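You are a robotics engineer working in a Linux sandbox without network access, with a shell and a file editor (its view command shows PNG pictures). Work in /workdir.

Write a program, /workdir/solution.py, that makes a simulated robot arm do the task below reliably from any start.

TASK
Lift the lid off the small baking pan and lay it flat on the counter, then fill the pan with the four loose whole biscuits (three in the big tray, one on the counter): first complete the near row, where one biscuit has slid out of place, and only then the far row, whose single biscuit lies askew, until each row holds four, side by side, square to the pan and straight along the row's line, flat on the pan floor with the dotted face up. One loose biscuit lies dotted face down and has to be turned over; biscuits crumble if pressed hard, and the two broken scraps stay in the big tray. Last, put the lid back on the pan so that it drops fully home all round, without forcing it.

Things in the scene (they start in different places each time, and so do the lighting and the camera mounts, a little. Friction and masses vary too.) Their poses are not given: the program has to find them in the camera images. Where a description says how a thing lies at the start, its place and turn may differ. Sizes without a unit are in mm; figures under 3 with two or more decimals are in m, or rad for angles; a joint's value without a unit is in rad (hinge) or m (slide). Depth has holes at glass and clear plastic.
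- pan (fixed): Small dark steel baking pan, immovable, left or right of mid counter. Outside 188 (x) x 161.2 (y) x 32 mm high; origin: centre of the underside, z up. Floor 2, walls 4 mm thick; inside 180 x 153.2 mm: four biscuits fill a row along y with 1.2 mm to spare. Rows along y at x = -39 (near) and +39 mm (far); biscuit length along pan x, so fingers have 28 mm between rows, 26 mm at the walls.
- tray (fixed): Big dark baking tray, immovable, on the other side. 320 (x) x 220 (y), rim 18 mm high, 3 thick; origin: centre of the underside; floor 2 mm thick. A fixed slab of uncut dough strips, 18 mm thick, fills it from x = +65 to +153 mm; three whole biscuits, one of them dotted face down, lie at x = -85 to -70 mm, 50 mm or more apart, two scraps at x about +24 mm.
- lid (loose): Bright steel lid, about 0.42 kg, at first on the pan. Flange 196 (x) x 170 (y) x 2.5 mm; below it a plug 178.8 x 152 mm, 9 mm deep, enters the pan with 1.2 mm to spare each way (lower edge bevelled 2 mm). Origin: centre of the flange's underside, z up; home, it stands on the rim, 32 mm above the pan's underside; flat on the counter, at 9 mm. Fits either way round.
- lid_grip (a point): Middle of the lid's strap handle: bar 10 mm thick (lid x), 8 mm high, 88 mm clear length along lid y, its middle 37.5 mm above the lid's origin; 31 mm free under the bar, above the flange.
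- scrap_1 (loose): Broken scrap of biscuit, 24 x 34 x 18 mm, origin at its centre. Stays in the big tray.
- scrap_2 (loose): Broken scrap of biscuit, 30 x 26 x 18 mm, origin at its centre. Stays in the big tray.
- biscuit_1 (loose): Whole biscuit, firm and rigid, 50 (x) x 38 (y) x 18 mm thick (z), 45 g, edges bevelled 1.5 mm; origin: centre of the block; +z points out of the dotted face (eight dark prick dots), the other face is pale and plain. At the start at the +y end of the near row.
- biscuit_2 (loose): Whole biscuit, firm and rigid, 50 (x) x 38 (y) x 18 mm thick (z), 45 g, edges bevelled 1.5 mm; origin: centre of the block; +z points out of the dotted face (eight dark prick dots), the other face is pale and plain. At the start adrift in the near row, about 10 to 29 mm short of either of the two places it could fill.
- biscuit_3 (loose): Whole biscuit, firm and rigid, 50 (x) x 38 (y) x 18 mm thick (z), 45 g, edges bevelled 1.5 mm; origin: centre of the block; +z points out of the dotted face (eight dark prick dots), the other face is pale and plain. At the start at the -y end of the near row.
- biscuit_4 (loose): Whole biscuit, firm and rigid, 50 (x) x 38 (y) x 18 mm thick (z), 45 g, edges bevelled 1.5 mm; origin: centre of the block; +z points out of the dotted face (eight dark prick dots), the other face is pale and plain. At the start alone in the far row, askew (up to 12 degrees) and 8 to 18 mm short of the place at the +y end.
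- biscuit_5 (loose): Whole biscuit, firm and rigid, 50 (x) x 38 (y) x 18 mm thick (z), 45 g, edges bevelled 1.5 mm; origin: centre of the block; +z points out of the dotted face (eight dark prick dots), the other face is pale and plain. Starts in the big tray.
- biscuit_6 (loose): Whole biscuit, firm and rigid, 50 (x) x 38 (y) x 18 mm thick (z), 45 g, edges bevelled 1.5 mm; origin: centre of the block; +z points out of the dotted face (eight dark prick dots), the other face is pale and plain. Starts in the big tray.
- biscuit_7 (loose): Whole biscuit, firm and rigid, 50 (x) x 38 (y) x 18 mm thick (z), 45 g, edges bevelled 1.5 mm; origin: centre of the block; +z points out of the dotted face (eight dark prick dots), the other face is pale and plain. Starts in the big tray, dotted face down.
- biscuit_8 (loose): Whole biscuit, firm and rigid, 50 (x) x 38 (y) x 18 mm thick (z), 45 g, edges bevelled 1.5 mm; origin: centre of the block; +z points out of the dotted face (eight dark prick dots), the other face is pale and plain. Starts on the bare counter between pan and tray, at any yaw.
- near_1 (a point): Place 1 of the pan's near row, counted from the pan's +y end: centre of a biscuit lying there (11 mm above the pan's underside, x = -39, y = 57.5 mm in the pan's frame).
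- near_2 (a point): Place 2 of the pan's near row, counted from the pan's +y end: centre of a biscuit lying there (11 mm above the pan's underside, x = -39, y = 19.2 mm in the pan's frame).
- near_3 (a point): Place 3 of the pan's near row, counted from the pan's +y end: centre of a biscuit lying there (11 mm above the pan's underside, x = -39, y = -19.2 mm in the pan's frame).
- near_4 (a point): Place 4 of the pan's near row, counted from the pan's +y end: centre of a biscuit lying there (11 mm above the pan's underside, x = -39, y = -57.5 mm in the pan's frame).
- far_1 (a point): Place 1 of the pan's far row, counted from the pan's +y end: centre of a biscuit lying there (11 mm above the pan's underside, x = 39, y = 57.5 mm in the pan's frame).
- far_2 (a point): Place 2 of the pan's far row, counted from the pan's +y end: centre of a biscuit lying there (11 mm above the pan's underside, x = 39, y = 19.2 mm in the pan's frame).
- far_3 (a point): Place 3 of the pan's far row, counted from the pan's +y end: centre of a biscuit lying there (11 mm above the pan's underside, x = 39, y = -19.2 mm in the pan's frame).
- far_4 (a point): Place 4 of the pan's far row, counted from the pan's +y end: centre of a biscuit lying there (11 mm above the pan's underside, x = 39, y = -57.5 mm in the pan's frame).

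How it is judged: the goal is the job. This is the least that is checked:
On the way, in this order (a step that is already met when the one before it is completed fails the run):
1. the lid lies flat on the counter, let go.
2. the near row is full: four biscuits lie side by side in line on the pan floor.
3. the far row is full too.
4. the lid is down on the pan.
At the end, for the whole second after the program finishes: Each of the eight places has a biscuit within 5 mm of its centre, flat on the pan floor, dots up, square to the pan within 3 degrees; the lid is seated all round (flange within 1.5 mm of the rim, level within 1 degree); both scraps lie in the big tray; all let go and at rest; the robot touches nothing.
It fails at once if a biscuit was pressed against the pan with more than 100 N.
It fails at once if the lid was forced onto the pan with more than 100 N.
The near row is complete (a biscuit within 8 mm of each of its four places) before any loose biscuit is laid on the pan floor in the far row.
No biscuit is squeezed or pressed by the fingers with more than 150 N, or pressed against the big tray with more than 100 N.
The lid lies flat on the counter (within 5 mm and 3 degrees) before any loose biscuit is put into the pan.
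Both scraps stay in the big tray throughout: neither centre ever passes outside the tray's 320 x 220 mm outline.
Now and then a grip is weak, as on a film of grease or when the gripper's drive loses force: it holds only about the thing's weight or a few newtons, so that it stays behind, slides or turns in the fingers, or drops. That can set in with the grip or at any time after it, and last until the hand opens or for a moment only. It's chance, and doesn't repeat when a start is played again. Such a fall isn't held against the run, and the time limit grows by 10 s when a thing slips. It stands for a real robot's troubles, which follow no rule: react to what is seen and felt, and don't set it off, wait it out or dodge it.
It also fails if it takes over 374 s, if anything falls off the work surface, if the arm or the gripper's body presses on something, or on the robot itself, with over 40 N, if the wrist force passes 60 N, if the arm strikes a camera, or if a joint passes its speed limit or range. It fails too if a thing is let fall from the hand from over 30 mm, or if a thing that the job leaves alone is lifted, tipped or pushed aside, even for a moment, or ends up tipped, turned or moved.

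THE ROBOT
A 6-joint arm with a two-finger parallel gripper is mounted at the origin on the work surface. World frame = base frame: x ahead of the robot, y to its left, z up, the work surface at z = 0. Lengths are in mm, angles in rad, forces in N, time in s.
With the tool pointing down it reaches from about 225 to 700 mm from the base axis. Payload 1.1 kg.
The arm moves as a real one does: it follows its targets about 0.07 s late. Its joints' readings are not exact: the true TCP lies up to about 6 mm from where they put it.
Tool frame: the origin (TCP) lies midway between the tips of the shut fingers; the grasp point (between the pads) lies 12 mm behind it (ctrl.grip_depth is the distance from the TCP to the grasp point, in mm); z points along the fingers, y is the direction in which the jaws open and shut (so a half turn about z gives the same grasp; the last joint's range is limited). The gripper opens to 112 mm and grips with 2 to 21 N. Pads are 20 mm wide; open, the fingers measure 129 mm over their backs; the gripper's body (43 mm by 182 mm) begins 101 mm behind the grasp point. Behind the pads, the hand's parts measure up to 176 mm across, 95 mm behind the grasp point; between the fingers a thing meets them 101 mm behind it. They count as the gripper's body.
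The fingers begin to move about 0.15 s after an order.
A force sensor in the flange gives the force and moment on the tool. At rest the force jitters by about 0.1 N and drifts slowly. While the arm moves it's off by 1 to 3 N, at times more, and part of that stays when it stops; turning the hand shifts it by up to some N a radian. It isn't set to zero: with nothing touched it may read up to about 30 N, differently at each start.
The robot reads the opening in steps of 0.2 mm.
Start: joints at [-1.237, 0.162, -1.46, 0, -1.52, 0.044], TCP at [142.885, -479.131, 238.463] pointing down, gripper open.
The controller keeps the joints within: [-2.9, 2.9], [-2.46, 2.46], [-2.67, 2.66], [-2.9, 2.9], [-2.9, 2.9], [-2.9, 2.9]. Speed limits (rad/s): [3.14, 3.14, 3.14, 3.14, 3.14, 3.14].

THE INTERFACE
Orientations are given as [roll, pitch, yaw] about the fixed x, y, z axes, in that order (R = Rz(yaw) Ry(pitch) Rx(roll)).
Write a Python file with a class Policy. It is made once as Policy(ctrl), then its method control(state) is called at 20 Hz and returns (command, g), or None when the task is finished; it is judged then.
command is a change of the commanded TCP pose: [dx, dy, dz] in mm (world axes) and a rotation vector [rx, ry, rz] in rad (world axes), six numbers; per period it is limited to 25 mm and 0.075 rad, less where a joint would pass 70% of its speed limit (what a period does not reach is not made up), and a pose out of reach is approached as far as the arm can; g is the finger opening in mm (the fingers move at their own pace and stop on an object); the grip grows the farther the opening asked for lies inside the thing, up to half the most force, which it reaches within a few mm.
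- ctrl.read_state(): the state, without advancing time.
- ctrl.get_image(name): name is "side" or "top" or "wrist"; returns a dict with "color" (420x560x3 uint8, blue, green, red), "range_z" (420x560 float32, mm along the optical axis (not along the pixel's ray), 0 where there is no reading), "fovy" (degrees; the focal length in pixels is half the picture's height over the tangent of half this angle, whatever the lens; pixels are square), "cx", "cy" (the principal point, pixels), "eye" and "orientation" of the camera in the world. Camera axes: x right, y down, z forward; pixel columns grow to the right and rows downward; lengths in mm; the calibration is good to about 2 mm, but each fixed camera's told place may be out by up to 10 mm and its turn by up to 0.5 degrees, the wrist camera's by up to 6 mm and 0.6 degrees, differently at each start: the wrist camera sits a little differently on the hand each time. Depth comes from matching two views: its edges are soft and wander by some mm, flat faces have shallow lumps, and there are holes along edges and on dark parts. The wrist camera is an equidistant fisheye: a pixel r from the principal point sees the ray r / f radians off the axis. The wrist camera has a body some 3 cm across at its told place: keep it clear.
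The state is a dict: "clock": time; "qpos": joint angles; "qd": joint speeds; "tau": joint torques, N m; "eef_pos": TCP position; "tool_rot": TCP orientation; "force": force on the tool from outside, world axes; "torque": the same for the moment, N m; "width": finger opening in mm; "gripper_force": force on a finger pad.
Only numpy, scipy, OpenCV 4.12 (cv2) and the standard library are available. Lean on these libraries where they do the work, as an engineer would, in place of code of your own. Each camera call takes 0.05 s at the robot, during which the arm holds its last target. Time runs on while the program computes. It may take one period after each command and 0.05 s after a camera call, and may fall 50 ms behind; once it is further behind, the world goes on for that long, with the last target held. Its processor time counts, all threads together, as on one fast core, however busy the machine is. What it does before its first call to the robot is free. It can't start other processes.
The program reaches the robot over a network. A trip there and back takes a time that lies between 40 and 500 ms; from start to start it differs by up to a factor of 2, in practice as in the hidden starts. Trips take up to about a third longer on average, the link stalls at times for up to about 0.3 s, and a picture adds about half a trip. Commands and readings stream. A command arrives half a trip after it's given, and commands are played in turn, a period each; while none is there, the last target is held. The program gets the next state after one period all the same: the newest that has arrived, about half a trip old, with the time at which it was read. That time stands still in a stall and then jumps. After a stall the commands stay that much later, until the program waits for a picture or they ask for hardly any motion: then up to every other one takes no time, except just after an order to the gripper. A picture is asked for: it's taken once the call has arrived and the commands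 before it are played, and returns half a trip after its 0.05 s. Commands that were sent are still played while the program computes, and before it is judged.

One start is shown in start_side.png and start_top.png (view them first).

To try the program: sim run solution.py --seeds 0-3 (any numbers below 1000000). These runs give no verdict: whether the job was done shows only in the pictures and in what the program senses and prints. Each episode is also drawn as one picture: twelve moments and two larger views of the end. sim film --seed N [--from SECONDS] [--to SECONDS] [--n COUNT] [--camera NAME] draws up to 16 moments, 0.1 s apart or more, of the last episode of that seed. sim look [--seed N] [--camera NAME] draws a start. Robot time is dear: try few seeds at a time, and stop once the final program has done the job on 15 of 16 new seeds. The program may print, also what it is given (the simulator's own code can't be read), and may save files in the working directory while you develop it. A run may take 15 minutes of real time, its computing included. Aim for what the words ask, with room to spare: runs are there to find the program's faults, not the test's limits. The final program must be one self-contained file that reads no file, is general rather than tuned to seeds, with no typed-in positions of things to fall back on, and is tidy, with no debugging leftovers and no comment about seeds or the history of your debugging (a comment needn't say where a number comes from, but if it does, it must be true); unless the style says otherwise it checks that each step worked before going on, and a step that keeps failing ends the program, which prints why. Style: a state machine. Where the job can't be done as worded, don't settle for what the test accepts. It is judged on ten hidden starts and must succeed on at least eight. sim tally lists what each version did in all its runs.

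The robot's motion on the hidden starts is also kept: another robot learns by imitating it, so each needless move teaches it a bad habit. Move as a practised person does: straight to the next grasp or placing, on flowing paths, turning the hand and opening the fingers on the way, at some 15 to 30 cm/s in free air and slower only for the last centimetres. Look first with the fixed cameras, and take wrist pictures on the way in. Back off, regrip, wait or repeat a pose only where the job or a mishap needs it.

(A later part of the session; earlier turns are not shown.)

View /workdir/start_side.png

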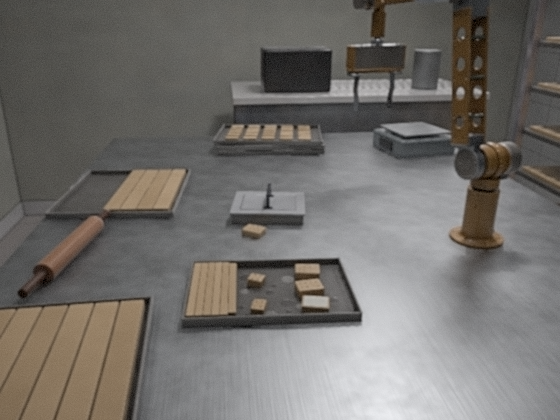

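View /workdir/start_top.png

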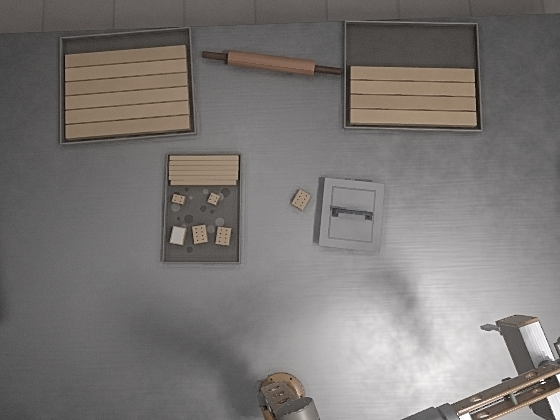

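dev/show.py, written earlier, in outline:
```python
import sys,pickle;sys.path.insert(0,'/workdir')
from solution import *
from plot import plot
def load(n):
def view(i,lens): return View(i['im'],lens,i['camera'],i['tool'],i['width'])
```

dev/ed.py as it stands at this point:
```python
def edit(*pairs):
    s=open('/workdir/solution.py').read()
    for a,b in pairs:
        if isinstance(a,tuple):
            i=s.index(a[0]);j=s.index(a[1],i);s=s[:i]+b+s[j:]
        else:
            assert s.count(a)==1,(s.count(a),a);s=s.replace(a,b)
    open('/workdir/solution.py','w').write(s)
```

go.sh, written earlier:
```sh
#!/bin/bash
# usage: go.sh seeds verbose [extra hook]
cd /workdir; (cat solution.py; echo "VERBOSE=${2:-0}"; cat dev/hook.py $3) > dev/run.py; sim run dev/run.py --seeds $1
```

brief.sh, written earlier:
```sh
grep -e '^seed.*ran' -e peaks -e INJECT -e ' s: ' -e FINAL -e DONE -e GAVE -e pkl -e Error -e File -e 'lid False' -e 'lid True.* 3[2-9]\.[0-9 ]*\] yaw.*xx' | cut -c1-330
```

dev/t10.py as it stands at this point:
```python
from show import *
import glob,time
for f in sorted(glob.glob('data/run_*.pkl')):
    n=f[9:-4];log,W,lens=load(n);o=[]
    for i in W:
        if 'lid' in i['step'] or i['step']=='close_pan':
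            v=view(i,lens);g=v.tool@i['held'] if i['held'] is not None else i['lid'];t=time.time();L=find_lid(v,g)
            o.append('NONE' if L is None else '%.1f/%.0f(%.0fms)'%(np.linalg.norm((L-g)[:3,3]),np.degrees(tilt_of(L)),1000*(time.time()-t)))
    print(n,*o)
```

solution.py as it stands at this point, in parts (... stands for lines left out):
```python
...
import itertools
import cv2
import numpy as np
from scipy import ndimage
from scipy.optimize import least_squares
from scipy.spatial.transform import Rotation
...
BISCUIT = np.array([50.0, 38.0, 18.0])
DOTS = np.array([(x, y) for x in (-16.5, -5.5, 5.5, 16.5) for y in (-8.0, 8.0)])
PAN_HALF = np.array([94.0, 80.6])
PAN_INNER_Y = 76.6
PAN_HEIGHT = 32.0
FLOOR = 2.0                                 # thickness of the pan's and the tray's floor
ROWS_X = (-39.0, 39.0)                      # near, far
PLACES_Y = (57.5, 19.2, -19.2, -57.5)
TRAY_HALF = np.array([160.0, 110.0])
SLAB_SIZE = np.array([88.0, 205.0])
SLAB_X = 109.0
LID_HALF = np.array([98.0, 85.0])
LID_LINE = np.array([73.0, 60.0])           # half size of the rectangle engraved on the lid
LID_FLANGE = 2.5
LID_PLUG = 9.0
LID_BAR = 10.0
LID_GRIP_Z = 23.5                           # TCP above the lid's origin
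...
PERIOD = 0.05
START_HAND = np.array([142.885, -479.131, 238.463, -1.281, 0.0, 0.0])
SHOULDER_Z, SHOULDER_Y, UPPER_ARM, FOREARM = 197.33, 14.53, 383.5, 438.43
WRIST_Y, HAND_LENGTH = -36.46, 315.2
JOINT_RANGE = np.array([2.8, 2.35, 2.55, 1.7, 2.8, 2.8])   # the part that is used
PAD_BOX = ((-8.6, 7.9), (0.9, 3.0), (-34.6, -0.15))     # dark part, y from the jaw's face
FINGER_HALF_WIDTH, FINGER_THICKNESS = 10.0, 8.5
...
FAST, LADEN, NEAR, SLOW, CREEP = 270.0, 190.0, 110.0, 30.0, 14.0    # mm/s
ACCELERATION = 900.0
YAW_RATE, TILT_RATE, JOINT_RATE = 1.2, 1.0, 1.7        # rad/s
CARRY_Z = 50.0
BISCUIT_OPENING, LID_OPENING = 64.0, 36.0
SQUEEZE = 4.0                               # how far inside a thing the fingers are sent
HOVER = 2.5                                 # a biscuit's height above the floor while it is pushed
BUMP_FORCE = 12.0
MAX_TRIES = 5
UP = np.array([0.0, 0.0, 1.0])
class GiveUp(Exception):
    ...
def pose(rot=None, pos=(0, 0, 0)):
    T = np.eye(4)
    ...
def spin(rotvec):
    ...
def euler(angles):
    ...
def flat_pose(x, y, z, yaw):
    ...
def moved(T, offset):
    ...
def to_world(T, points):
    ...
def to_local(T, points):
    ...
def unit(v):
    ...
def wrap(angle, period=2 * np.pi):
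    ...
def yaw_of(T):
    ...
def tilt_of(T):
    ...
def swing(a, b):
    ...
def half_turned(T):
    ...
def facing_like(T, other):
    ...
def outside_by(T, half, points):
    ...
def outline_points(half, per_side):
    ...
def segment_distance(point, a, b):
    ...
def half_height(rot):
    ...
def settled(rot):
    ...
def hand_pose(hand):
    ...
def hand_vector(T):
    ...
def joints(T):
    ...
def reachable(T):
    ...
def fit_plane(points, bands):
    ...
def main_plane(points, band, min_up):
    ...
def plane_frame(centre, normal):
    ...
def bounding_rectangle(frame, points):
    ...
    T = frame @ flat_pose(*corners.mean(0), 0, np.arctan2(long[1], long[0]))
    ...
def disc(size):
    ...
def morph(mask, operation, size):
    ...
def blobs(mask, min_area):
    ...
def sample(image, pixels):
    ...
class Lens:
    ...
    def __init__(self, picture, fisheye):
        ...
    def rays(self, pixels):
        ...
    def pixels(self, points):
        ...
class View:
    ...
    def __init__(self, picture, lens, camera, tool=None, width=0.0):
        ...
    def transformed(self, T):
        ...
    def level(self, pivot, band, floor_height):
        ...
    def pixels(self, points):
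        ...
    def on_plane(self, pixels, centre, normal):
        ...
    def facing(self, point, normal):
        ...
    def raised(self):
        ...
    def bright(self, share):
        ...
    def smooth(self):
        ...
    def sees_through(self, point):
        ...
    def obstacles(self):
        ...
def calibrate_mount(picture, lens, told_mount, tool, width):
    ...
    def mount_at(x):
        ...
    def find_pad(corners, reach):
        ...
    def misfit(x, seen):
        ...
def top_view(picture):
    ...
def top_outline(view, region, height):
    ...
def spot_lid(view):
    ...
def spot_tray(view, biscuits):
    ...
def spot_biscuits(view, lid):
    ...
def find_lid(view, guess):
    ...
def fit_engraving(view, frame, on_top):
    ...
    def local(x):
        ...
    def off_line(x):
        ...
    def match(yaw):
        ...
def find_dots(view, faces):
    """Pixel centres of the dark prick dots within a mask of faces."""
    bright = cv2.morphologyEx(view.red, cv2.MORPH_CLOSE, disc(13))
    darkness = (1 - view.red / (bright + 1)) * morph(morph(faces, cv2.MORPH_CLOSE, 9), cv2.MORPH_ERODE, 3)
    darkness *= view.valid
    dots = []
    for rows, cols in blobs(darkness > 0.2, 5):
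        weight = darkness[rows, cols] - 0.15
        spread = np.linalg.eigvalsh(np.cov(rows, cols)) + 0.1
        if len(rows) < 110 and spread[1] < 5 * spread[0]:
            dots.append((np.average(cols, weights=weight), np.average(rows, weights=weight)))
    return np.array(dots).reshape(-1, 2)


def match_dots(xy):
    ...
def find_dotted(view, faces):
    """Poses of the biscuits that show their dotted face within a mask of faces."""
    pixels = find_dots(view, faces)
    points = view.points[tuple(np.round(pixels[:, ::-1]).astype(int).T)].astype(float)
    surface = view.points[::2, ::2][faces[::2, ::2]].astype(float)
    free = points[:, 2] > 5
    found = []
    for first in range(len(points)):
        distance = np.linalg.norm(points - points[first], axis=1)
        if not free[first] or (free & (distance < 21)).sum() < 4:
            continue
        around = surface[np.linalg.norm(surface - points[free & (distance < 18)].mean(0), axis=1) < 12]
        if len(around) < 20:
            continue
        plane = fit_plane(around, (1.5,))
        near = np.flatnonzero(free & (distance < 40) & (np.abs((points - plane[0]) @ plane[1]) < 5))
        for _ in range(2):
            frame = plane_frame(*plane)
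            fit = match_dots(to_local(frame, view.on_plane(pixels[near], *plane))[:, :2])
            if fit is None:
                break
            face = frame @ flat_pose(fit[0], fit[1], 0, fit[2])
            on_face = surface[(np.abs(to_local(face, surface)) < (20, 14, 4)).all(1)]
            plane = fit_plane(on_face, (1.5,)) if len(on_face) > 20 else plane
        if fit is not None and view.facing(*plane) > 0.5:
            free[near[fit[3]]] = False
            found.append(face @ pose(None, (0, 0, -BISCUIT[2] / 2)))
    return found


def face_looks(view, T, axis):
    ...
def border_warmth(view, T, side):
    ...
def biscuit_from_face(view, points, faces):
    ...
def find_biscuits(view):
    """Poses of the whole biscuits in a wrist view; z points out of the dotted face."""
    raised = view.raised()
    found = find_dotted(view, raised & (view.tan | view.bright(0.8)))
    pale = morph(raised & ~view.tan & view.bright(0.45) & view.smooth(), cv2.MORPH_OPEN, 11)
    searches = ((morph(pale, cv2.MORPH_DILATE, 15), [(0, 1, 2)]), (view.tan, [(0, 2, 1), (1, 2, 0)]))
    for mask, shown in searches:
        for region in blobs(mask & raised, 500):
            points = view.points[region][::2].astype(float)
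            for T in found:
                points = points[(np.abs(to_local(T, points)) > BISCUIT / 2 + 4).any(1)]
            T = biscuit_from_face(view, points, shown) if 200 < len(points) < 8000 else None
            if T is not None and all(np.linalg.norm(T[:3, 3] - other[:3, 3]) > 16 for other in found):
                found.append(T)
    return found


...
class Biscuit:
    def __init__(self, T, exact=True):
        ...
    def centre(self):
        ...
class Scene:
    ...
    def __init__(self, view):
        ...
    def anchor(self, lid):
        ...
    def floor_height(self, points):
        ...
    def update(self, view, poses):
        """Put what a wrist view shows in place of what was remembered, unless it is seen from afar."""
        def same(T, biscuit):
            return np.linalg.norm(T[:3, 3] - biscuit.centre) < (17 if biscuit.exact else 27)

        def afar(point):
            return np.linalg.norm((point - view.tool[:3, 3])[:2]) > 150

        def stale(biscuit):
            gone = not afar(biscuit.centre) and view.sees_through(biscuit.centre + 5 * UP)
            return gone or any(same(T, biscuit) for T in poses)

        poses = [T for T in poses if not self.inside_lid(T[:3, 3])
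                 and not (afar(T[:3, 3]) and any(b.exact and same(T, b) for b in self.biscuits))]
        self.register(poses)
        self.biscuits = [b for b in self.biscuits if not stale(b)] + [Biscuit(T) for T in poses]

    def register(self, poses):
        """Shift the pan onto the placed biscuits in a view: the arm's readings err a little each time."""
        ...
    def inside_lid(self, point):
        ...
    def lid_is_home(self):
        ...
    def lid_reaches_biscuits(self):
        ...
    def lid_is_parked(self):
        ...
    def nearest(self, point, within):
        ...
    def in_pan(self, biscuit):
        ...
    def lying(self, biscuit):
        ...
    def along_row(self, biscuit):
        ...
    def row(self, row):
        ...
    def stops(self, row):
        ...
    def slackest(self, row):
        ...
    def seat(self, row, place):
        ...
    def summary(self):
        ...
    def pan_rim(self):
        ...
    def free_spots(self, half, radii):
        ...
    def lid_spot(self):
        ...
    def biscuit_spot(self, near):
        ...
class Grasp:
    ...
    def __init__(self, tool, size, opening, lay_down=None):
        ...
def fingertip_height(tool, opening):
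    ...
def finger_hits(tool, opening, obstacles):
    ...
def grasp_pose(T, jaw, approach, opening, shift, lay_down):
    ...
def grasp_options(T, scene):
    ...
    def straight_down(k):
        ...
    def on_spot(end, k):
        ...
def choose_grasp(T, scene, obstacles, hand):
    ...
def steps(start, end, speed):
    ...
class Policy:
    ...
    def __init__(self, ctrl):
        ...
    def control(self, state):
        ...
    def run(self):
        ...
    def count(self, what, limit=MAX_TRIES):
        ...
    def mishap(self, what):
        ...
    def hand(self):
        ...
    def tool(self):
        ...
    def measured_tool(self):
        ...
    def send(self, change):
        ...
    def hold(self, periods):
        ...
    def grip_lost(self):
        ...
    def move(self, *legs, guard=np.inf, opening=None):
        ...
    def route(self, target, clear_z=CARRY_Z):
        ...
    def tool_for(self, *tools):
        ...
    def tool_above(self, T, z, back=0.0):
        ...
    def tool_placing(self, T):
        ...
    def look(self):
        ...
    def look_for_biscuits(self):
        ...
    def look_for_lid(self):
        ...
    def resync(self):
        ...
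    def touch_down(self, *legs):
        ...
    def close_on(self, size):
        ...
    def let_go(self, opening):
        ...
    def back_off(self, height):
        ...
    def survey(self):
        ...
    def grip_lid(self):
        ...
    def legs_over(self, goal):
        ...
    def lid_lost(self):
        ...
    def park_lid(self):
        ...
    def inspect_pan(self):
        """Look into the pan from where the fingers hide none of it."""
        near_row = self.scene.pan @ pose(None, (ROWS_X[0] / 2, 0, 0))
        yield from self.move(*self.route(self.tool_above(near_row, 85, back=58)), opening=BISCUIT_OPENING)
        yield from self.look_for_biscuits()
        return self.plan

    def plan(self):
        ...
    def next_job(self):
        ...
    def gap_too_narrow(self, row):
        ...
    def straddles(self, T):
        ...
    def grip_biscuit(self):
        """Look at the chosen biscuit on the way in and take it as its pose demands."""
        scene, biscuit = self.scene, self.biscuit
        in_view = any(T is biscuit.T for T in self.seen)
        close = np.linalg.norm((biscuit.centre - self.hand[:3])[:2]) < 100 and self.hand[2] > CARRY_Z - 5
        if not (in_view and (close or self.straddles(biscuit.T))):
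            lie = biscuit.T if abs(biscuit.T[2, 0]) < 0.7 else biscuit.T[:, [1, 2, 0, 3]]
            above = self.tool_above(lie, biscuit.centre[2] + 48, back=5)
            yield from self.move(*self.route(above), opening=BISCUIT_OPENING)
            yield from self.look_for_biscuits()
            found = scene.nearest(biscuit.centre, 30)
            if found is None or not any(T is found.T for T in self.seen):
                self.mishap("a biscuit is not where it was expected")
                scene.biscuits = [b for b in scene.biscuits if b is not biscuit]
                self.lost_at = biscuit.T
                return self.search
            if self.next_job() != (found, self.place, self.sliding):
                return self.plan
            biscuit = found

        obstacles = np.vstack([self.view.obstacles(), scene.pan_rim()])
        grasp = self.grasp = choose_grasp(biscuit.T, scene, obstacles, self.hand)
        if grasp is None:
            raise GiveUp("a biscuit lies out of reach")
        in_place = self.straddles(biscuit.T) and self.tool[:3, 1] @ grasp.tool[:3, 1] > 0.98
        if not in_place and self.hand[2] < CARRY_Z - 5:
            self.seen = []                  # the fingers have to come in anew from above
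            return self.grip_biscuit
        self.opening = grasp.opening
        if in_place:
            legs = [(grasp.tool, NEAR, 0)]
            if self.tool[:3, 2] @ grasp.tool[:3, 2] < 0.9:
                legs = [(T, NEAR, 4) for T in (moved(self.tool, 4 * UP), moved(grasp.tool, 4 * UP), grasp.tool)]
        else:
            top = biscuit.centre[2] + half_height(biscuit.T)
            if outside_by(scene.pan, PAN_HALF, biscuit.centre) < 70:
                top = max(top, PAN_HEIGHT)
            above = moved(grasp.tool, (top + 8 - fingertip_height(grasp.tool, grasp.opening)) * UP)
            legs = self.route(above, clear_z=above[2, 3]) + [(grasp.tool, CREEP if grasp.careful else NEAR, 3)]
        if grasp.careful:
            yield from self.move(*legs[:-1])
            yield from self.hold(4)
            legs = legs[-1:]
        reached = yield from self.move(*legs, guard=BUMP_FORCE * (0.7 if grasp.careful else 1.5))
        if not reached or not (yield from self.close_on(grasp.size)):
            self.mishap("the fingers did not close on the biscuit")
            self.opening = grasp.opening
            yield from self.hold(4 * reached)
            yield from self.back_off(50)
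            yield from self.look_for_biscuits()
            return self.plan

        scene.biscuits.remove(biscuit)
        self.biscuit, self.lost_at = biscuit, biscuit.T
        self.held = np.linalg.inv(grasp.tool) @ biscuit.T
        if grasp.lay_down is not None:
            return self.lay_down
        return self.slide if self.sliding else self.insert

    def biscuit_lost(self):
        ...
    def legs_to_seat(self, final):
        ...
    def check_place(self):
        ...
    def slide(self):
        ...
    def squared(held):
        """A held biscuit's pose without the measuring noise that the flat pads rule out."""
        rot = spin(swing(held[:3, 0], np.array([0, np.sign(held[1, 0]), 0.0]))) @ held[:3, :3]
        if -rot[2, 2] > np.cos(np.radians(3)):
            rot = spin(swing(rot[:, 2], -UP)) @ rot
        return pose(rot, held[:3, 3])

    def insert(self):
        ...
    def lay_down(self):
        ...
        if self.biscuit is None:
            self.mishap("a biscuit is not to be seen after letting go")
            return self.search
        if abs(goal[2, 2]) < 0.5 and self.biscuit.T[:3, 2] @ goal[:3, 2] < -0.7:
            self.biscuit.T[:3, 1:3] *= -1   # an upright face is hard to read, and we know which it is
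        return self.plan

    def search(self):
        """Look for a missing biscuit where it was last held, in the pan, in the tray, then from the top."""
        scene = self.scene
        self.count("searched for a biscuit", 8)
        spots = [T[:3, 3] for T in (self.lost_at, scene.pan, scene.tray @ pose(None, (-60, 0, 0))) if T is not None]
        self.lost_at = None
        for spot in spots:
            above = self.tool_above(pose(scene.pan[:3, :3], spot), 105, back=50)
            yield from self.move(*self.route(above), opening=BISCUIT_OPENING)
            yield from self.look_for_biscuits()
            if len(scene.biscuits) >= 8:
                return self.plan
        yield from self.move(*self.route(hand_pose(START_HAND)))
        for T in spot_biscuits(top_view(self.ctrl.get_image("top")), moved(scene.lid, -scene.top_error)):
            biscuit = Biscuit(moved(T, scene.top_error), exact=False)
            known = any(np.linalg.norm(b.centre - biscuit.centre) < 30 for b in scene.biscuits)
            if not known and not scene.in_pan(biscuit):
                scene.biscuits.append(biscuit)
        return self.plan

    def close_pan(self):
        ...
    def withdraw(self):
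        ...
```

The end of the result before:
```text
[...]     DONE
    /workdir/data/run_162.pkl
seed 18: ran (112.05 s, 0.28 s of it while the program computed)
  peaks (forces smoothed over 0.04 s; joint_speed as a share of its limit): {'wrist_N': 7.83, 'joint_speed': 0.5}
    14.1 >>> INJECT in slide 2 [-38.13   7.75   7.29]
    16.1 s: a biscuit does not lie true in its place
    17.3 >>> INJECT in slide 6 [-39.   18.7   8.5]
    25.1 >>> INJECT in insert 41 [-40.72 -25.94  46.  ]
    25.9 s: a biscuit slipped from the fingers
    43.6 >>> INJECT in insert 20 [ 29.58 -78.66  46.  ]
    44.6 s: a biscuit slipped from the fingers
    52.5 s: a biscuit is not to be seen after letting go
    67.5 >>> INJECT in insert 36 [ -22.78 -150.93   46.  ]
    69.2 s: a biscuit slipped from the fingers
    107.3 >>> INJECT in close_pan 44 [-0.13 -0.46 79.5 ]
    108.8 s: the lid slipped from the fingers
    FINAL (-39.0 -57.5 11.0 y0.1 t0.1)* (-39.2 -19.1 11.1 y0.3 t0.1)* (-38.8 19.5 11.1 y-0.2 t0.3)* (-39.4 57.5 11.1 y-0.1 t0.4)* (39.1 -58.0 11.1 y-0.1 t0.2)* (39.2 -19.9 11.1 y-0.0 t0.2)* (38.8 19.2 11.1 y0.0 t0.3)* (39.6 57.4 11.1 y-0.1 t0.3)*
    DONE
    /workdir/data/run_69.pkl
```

```bash
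cd /workdir; cat > dev/t11.py <<'E'
from show import *
import solution as S
O=[]
for n,t in ((71,70),(71,77.8),(71,97.3),(69,52.5),(27,100.9),(71,72)):
    log,W,lens=load(n);i=min(W,key=lambda w:abs(w['t']-t));v=view(i,lens);I=i['im']['color'].copy()
    for T in find_biscuits(v):box(I,v,T,BISCUIT,(0,0,255))
    M=I.copy();M[v.tan&v.raised()]=(0,255,0);H=cv2.applyColorMap(np.clip(v.points[...,2]*5,0,255).astype('u1'),cv2.COLORMAP_TURBO)
    O.append(cv2.resize(np.hstack([x[170:340,180:380] for x in(I,M,H)]),None,fx=1.6,fy=1.6))
    for r in blobs(v.tan&v.raised(),500):
        P=v.points[r][::2].astype(float)
        if np.linalg.norm(P.mean(0)-v.tool[:3,3])<35:
            pl=main_plane(P,1.2,.55)
            if pl is None: print(n,t,'noplane',len(P));continue
            f,size=bounding_rectangle(plane_frame(*pl),P[np.abs((P-pl[0])@pl[1])<2]);print(n,t,len(P),pl[1],size,f[2,3],v.facing(*pl))
cv2.imwrite('data/a.png',np.vstack([np.hstack(O[i:i+2]) for i in(0,2,4)]))
E
python3 dev/t11.py;  awk "/^seed 15: ran/,/pkl/" data/out.txt | awk -v a=94 -v b=104 '$1+0>0{t=$1+0} t>=a&&t<=b' | cut -c1-330
```

View /workdir/data/a.png

```text
71 70 391 [0.13 0.42 0.9 ] [48.74  7.11] 39.62911192477145 0.9961827549263617
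71 77.8 noplane 1114
71 97.3 375 [0.18 0.48 0.86] [48.16  6.11] 39.0933822099104 0.9872506153871539
69 52.5 1855 [ 0.   -0.01  1.  ] [47.3  35.05] 17.835110959040957 0.34924060175982075
27 100.9 10160 [-0.  0.  1.] [127.53  59.45] 19.922800138664357 0.9124712136232211
    95.4 insert (1, 2)
        cz 0.37 (-39.0 -57.6 11.0 y0.1 t0.2) (-38.8 -19.2 11.0 y0.0 t0.2) (-40.0 19.5 11.0 y-0.4 t0.6) (-38.6 57.6 11.0 y-0.9 t0.3)* (38.7 -57.6 11.1 y-0.1 t0.0) (39.3 19.6 11.0 y-0.1 t0.1)* (39.4 57.7 11.0 y-0.2 t0.0) HELD [ -1.41 -10.74  -5.77] tilt 0.8 yaw -0.4
    100.1 check_place (1, 2)
        cz 0.36 (-39.0 -57.5 11.0 y-0.0 t0.1) (-38.8 -19.2 11.0 y0.0 t0.2)* (-40.0 19.5 11.0 y-0.4 t0.6)* (-38.6 57.6 11.0 y-0.9 t0.3)* (38.8 -57.6 11.0 y-0.0 t0.1) (28.6 -18.9 11.0 y0.0 t0.2) (39.3 19.6 11.0 y-0.3 t0.2) (39.4 57.7 11.0 y-0.2 t0.0)* 
    100.9 s: a biscuit does not lie true in its place
    100.9 plan 
    100.9 grip_biscuit (1, 2)
    101.7 slide (1, 2)
    103.0 check_place (1, 2)
        cz 0.37 (-39.0 -57.5 11.0 y-0.1 t0.1) (-38.8 -19.1 11.0 y-0.1 t0.2) (-40.0 19.5 11.0 y-0.4 t0.6)* (-38.6 57.6 11.0 y-0.9 t0.3)* (38.7 -57.5 11.1 y-0.0 t0.1) (39.8 -19.2 11.0 y-0.2 t0.2) (39.3 19.7 11.0 y-0.0 t0.1) (39.4 57.7 11.0 y-0.2 t0.0)* 
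    103.8 plan 
    103.8 grip_lid (1, 2)
        lid True [   0.46 -210.39    9.31] yaw -0.09 tilt 0.06 cz 0.35
```

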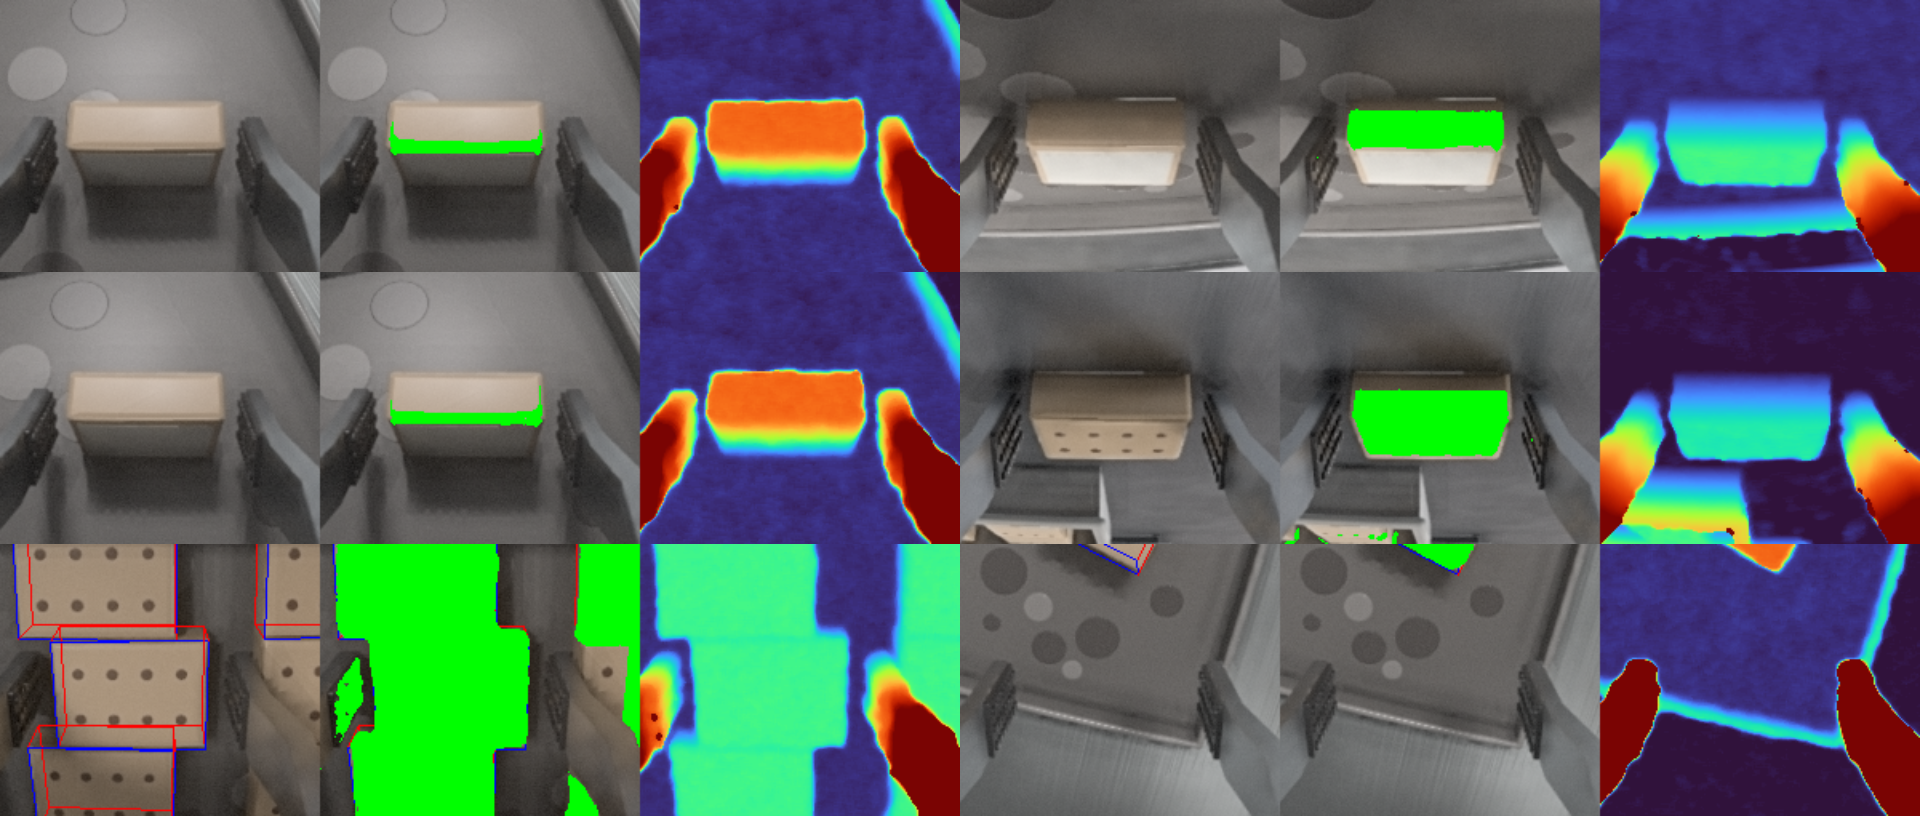

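```bash
cd /workdir; cp solution.py dev/old.py; cat > dev/e9.py <<'E'
from ed import edit
edit(
(("    for rows, cols in blobs(darkness > 0.2, 5):","    return np.array(dots)"),'''    for rows, cols in blobs(darkness > 0.11, 6):
        weight = darkness[rows, cols] - darkness[rows, cols].max() * 0.4
        rows, cols, weight = rows[weight > 0], cols[weight > 0], weight[weight > 0]
        if 5 <= len(rows) < 110:
            spread = np.linalg.eigvalsh(np.cov(rows, cols)) + 0.1
            if spread[1] < 5 * spread[0]:
                dots.append((np.average(cols, weights=weight), np.average(rows, weights=weight)))
'''),
('''        near = np.flatnonzero(free & (distance < 40) & (np.abs((points - plane[0]) @ plane[1]) < 5))
        for _ in range(2):
''','''        for _ in range(2):
            offset = points - plane[0]
            near = np.flatnonzero(free & (np.linalg.norm(offset, axis=1) < 42) & (np.abs(offset @ plane[1]) < 4))
'''),
('''    found = find_dotted(view, raised & (view.tan | view.bright(0.8)))
''','''    faces = raised & (view.tan | view.bright(0.8))      # glare washes out the tan
    found = find_dotted(view, faces)
'''),
('''    searches = ((morph(pale, cv2.MORPH_DILATE, 15), [(0, 1, 2)]), (view.tan, [(0, 2, 1), (1, 2, 0)]))
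''','''    back, sides = [(0, 1, 2)], [(0, 2, 1), (1, 2, 0)]
    searches = ((morph(pale, cv2.MORPH_DILATE, 15), back), (faces & (view.warmth > 0.1), sides), (view.tan, sides))
'''),
('''        self.register(poses)
''','''        self.register(poses)
        for T, biscuit in itertools.product(poses, self.biscuits):
            if biscuit.exact and same(T, biscuit) and abs(T[2, 2]) < 0.5 and T[:3, 2] @ biscuit.T[:3, 2] < -0.7:
                T[:3, 1:3] *= -1            # an upright face is hard to read: keep what was known
'''),
(("        yield from self.look_for_biscuits()\n        self.biscuit = self.scene.nearest(goal","    def search"),'''        self.scene.biscuits.append(Biscuit(goal))
        yield from self.look_for_biscuits()
        if self.scene.nearest(goal[:3, 3], 30) is None:
            self.mishap("a biscuit is not to be seen after letting go")
            return self.search
        return self.plan

'''),
("        return pose(rot, held[:3, 3])","        return pose(rot, held[:3, 3] * [1, 0, 1])"),
)
E
python3 dev/e9.py; cat > dev/t12.py <<'E'
from show import *
import glob,old,time
tot=[0,0];tm=[]
for f in sorted(glob.glob('data/run_*.pkl')):
    n=f[9:-4];log,W,lens=load(n)
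    for i in W:
        if 'lid' in i['step'] or i['step']=='close_pan':continue
        v=view(i,lens);t=time.time();B=find_biscuits(v);tm.append(time.time()-t);A=old.find_biscuits(v);tot[0]+=len(A);tot[1]+=len(B)
        d=lambda T:(to_local(i['pan'],T[:3,3]).round(1),round(np.degrees(tilt_of(T))),'d%.0f'%np.linalg.norm((T-v.tool)[:2,3]))
        for nm,X,Y in(('new',B,A),('gone',A,B)):
            for T in X:
                if not any(np.linalg.norm(T[:3,3]-U[:3,3])<1.2 for U in Y):print(n,'%.1f'%i['t'],nm,*d(T))
print(tot,np.mean(tm),np.max(tm))
E
python3 dev/t12.py
```

```text
162 14.5 new [37.1 41.  11. ] 1 d77
27 35.7 new [-38.7 -17.3  18.1] 27 d3
27 98.1 new [ 38.9 -18.4  52.2] 0 d1
27 98.1 gone [ 49.6 -18.3  52.2] 0 d11
32 72.7 new [  38.3 -467.9   21. ] 88 d1
32 72.7 gone [  38.7 -469.3   21. ] 87 d2
52 39.9 gone [-38.1 -57.4  11.1] 0 d76
52 42.7 gone [-38.8 -57.5  11.1] 0 d78
52 42.7 gone [ 39.5 -57.7  11.1] 0 d7
71 45.7 gone [-38.2 -57.6  11. ] 0 d77
71 48.5 gone [-39.  -57.5  11. ] 0 d78
71 48.5 gone [ 39.3 -57.5  11. ] 0 d7
71 70.0 new [-293.8 -405.2   20.9] 88 d1
71 72.0 new [-292.3 -404.8   20.8] 90 d50
71 72.0 gone [-292.1 -403.4   20.9] 91 d48
71 97.3 new [-302.2 -412.5   20.9] 88 d0
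71 99.4 new [-300.9 -412.1   20.9] 90 d51
71 99.4 gone [-300.3 -410.9   20.9] 92 d49
71 113.1 new [-300.3 -409.3   20.9] 88 d0
80 18.8 gone [-36.1 -57.   11.1] 1 d223
80 58.4 new [-37.5  57.1  11.1] 0 d163
80 80.6 new [42.2 58.  11. ] 0 d213
80 80.6 new [-36.9  57.9  11.1] 1 d194
80 80.6 gone [ 40.9 -57.9  11.2] 1 d117
80 80.6 gone [-37.3 -57.7  11.2] 1 d79
80 87.0 new [-38.6  58.1  11.2] 1 d195
80 87.0 gone [ 39.1 -57.7  11.1] 1 d118
80 87.0 gone [-38.8 -57.6  11.3] 1 d80
[782, 780] 0.0411359764082463 0.10488128662109375
```

```bash
cd /workdir; cat > dev/e10.py <<'E'
from ed import edit
edit(
(("    for rows, cols in blobs(darkness > 0.11, 6):","    return np.array(dots)"),'''    for threshold in (0.2, 0.11):           # the second finds dots that glare has made faint
        for rows, cols in blobs(darkness > threshold, 5):
            weight = darkness[rows, cols] - 0.75 * threshold
            dot = np.array([cols, rows]) @ weight / weight.sum()
            if len(rows) < 110 and all(np.abs(dot - other).max() > 4 for other in dots):
                spread = np.linalg.eigvalsh(np.cov(rows, cols)) + 0.1
                if spread[1] < 5 * spread[0]:
                    dots.append(dot)
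'''))
s=open('/workdir/solution.py').read()
s=s.replace("all(np.abs(dot - other).max() > 4 for other in dots)","(np.abs(np.reshape(dots, (-1, 2)) - dot).max(1) > 4).all()")
open('/workdir/solution.py','w').write(s)
E
python3 dev/e10.py; python3 dev/t12.py
```

```text
162 14.5 new [37.1 41.  11. ] 1 d77
27 35.7 new [-38.7 -17.1  18.1] 27 d3
27 98.1 new [ 38.9 -18.4  52.2] 0 d1
27 98.1 gone [ 49.6 -18.3  52.2] 0 d11
32 72.7 new [  38.3 -467.9   21. ] 88 d1
32 72.7 gone [  38.7 -469.3   21. ] 87 d2
71 70.0 new [-293.8 -405.2   20.9] 88 d1
71 72.0 new [-292.3 -404.8   20.8] 90 d50
71 72.0 gone [-292.1 -403.4   20.9] 91 d48
71 97.3 new [-302.2 -412.5   20.9] 88 d0
71 99.4 new [-300.9 -412.1   20.9] 90 d51
71 99.4 gone [-300.3 -410.9   20.9] 92 d49
71 113.1 new [-300.3 -409.3   20.9] 88 d0
80 18.8 gone [-36.1 -57.   11.1] 1 d223
80 58.4 new [-37.5  57.1  11.1] 0 d163
80 80.6 new [42.2 58.  11. ] 0 d213
80 80.6 new [-36.9  57.9  11.1] 0 d194
80 87.0 new [-38.6  58.1  11.2] 1 d195
[782, 790] 0.0410865488010723 0.10951638221740723
```

```bash
cd /workdir; cat > dev/t13.py <<'E'
from show import *
import glob
O=[]
for f in sorted(glob.glob('data/run_*.pkl')):
    n=f[9:-4];log,W,lens=load(n)
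    for i in W:
        if 'lid' in i['step'] or i['step']=='close_pan':continue
        v=view(i,lens)
        for T in find_biscuits(v):
            if abs(T[2,2])<.5:
                s,seen,w=face_looks(v,T,2);p=v.pixels(T[:3,3]).astype(int);I=np.pad(i['im']['color'],((80,80),(80,80),(0,0)))[p[1]+20:p[1]+140,p[0]+10:p[0]+150].copy()
                cv2.putText(I,'w%.2f s%.1f f%.2f'%(w,seen,abs(v.facing(T[:3,3],T[:3,2]))),(0,115),0,.4,(0,255,255));O.append(I)
O+=[O[0]*0]*(-len(O)%10);cv2.imwrite('data/a.png',np.vstack([np.hstack(O[i:i+10]) for i in range(0,len(O),10)]))
E
python3 dev/t13.py; dev/go.sh 16,19,20 1 "dev/cfg.py dev/inject.py" > data/out.txt; sh dev/brief.sh < data/out.txt
```

View /workdir/data/a.png

```text
seed 16: ran (113.35 s, 1.2 s of it while the program computed)
  peaks (forces smoothed over 0.04 s; joint_speed as a share of its limit): {'wrist_N': 19.58, 'joint_speed': 0.48}
    20.7 >>> INJECT in insert 27 [-49.6  -43.74  46.  ]
    21.5 s: a biscuit slipped from the fingers
    25.4 >>> INJECT in insert 15 [-39.48 -19.52  42.04]
    26.2 s: a biscuit slipped from the fingers
    30.6 s: a biscuit cannot go in yet and is laid aside
    41.4 >>> INJECT in insert 32 [-38.99 -19.54  46.  ]
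    42.7 s: a biscuit slipped from the fingers
    76.4 >>> INJECT in lay_down 35 [-293.61 -405.97   28.38]
    81.2 >>> INJECT in lay_down 8 [-290.58 -403.3    28.38]
    97.4 >>> INJECT in close_pan 31 [-69.05  -0.19  79.55]
        lid False [-220.22    0.      9.33] yaw 0.06 tilt 0.08 cz 0.59
    98.8 s: the lid slipped from the fingers
    103.3 >>> INJECT in close_pan 25 [-0.33 -0.25 75.06]
    104.0 s: the lid caught on the rim
    104.7 s: the lid slipped from the fingers
    FINAL (-39.0 -57.5 11.0 y-0.1 t0.0)* (-39.2 -19.4 10.9 y0.1 t0.1)* (-39.8 18.9 10.9 y0.0 t0.4)* (-39.0 57.5 11.0 y-0.5 t0.4)* (39.1 -57.6 11.0 y-0.1 t0.4)* (39.0 -18.9 11.0 y0.1 t0.3)* (38.5 19.6 10.9 y-0.0 t0.2)* (39.1 57.6 10.9 y0.1 t0.2)*
    DONE
    /workdir/data/run_71.pkl
seed 19: ran (132.8 s, 1.33 s of it while the program computed)
  peaks (forces smoothed over 0.04 s; joint_speed as a share of its limit): {'wrist_N': 13.63, 'joint_speed': 0.5}
    13.7 >>> INJECT in slide 8 [-39.04  15.23   8.5 ]
    34.9 >>> INJECT in insert 39 [ 16.25 -95.76  46.  ]
    35.8 s: a biscuit slipped from the fingers
    41.0 >>> INJECT in lay_down 2 [ 21.88 -58.33  34.07]
    41.8 s: a biscuit slipped from the fingers
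    67.3 >>> INJECT in insert 47 [  9.54 -50.01  46.  ]
    68.3 s: a biscuit slipped from the fingers
    75.2 s: the fingers did not close on the biscuit
    82.0 s: the fingers did not close on the biscuit
    84.7 >>> INJECT in insert 5 [ 22.66 -13.72  25.97]
    85.5 s: a biscuit slipped from the fingers
    100.2 >>> INJECT in lay_down 9 [-166.33 -354.2    28.38]
    101.2 s: a biscuit slipped from the fingers
    FINAL (-39.2 -57.3 11.0 y-0.0 t0.1)* (-39.5 -18.9 11.0 y-0.1 t0.1)* (-39.0 19.5 11.0 y-0.1 t0.2)* (-38.5 57.5 11.0 y0.0 t0.5)* (39.0 -57.5 11.0 y-0.1 t0.2)* (39.7 -19.6 11.0 y-0.0 t0.2)* (38.9 18.9 11.0 y-0.3 t0.2)* (39.9 57.4 11.0 y-0.2 t0.3)*
    DONE
    /workdir/data/run_53.pkl
seed 20: ran (130.79 s, 1.54 s of it while the program computed)
  peaks (forces smoothed over 0.04 s; joint_speed as a share of its limit): {'wrist_N': 13.67, 'joint_speed': 0.55}
    20.5 >>> INJECT in insert 31 [-37.83 -80.79  46.  ]
    21.6 s: a biscuit slipped from the fingers
    25.0 >>> INJECT in insert 7 [-31.63 -37.56  45.31]
    26.0 s: a biscuit slipped from the fingers
    44.4 >>> INJECT in insert 46 [ 14.31 -94.28  46.  ]
    45.4 s: a biscuit slipped from the fingers
    49.8 s: the fingers did not close on the biscuit
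    54.3 >>> INJECT in lay_down 10 [ 20.26 -39.13  61.72]
    55.2 s: a biscuit slipped from the fingers
    61.8 >>> INJECT in lay_down 38 [ -20.01 -170.     18.29]
    81.7 >>> INJECT in lay_down 36 [ -16.5  -170.17   28.38]
    FINAL (-39.2 -57.3 11.0 y1.0 t0.1)* (-37.2 -19.0 10.9 y-0.3 t0.4)* (-38.3 19.0 11.0 y-0.5 t0.5)* (-39.5 57.2 11.0 y-0.1 t1.0)* (38.9 -57.7 11.0 y-0.0 t0.1)* (39.6 -19.4 11.0 y0.1 t0.0)* (38.5 19.1 11.0 y0.0 t0.2)* (40.7 57.1 11.0 y-0.1 t0.4)*
    DONE
    /workdir/data/run_138.pkl
```

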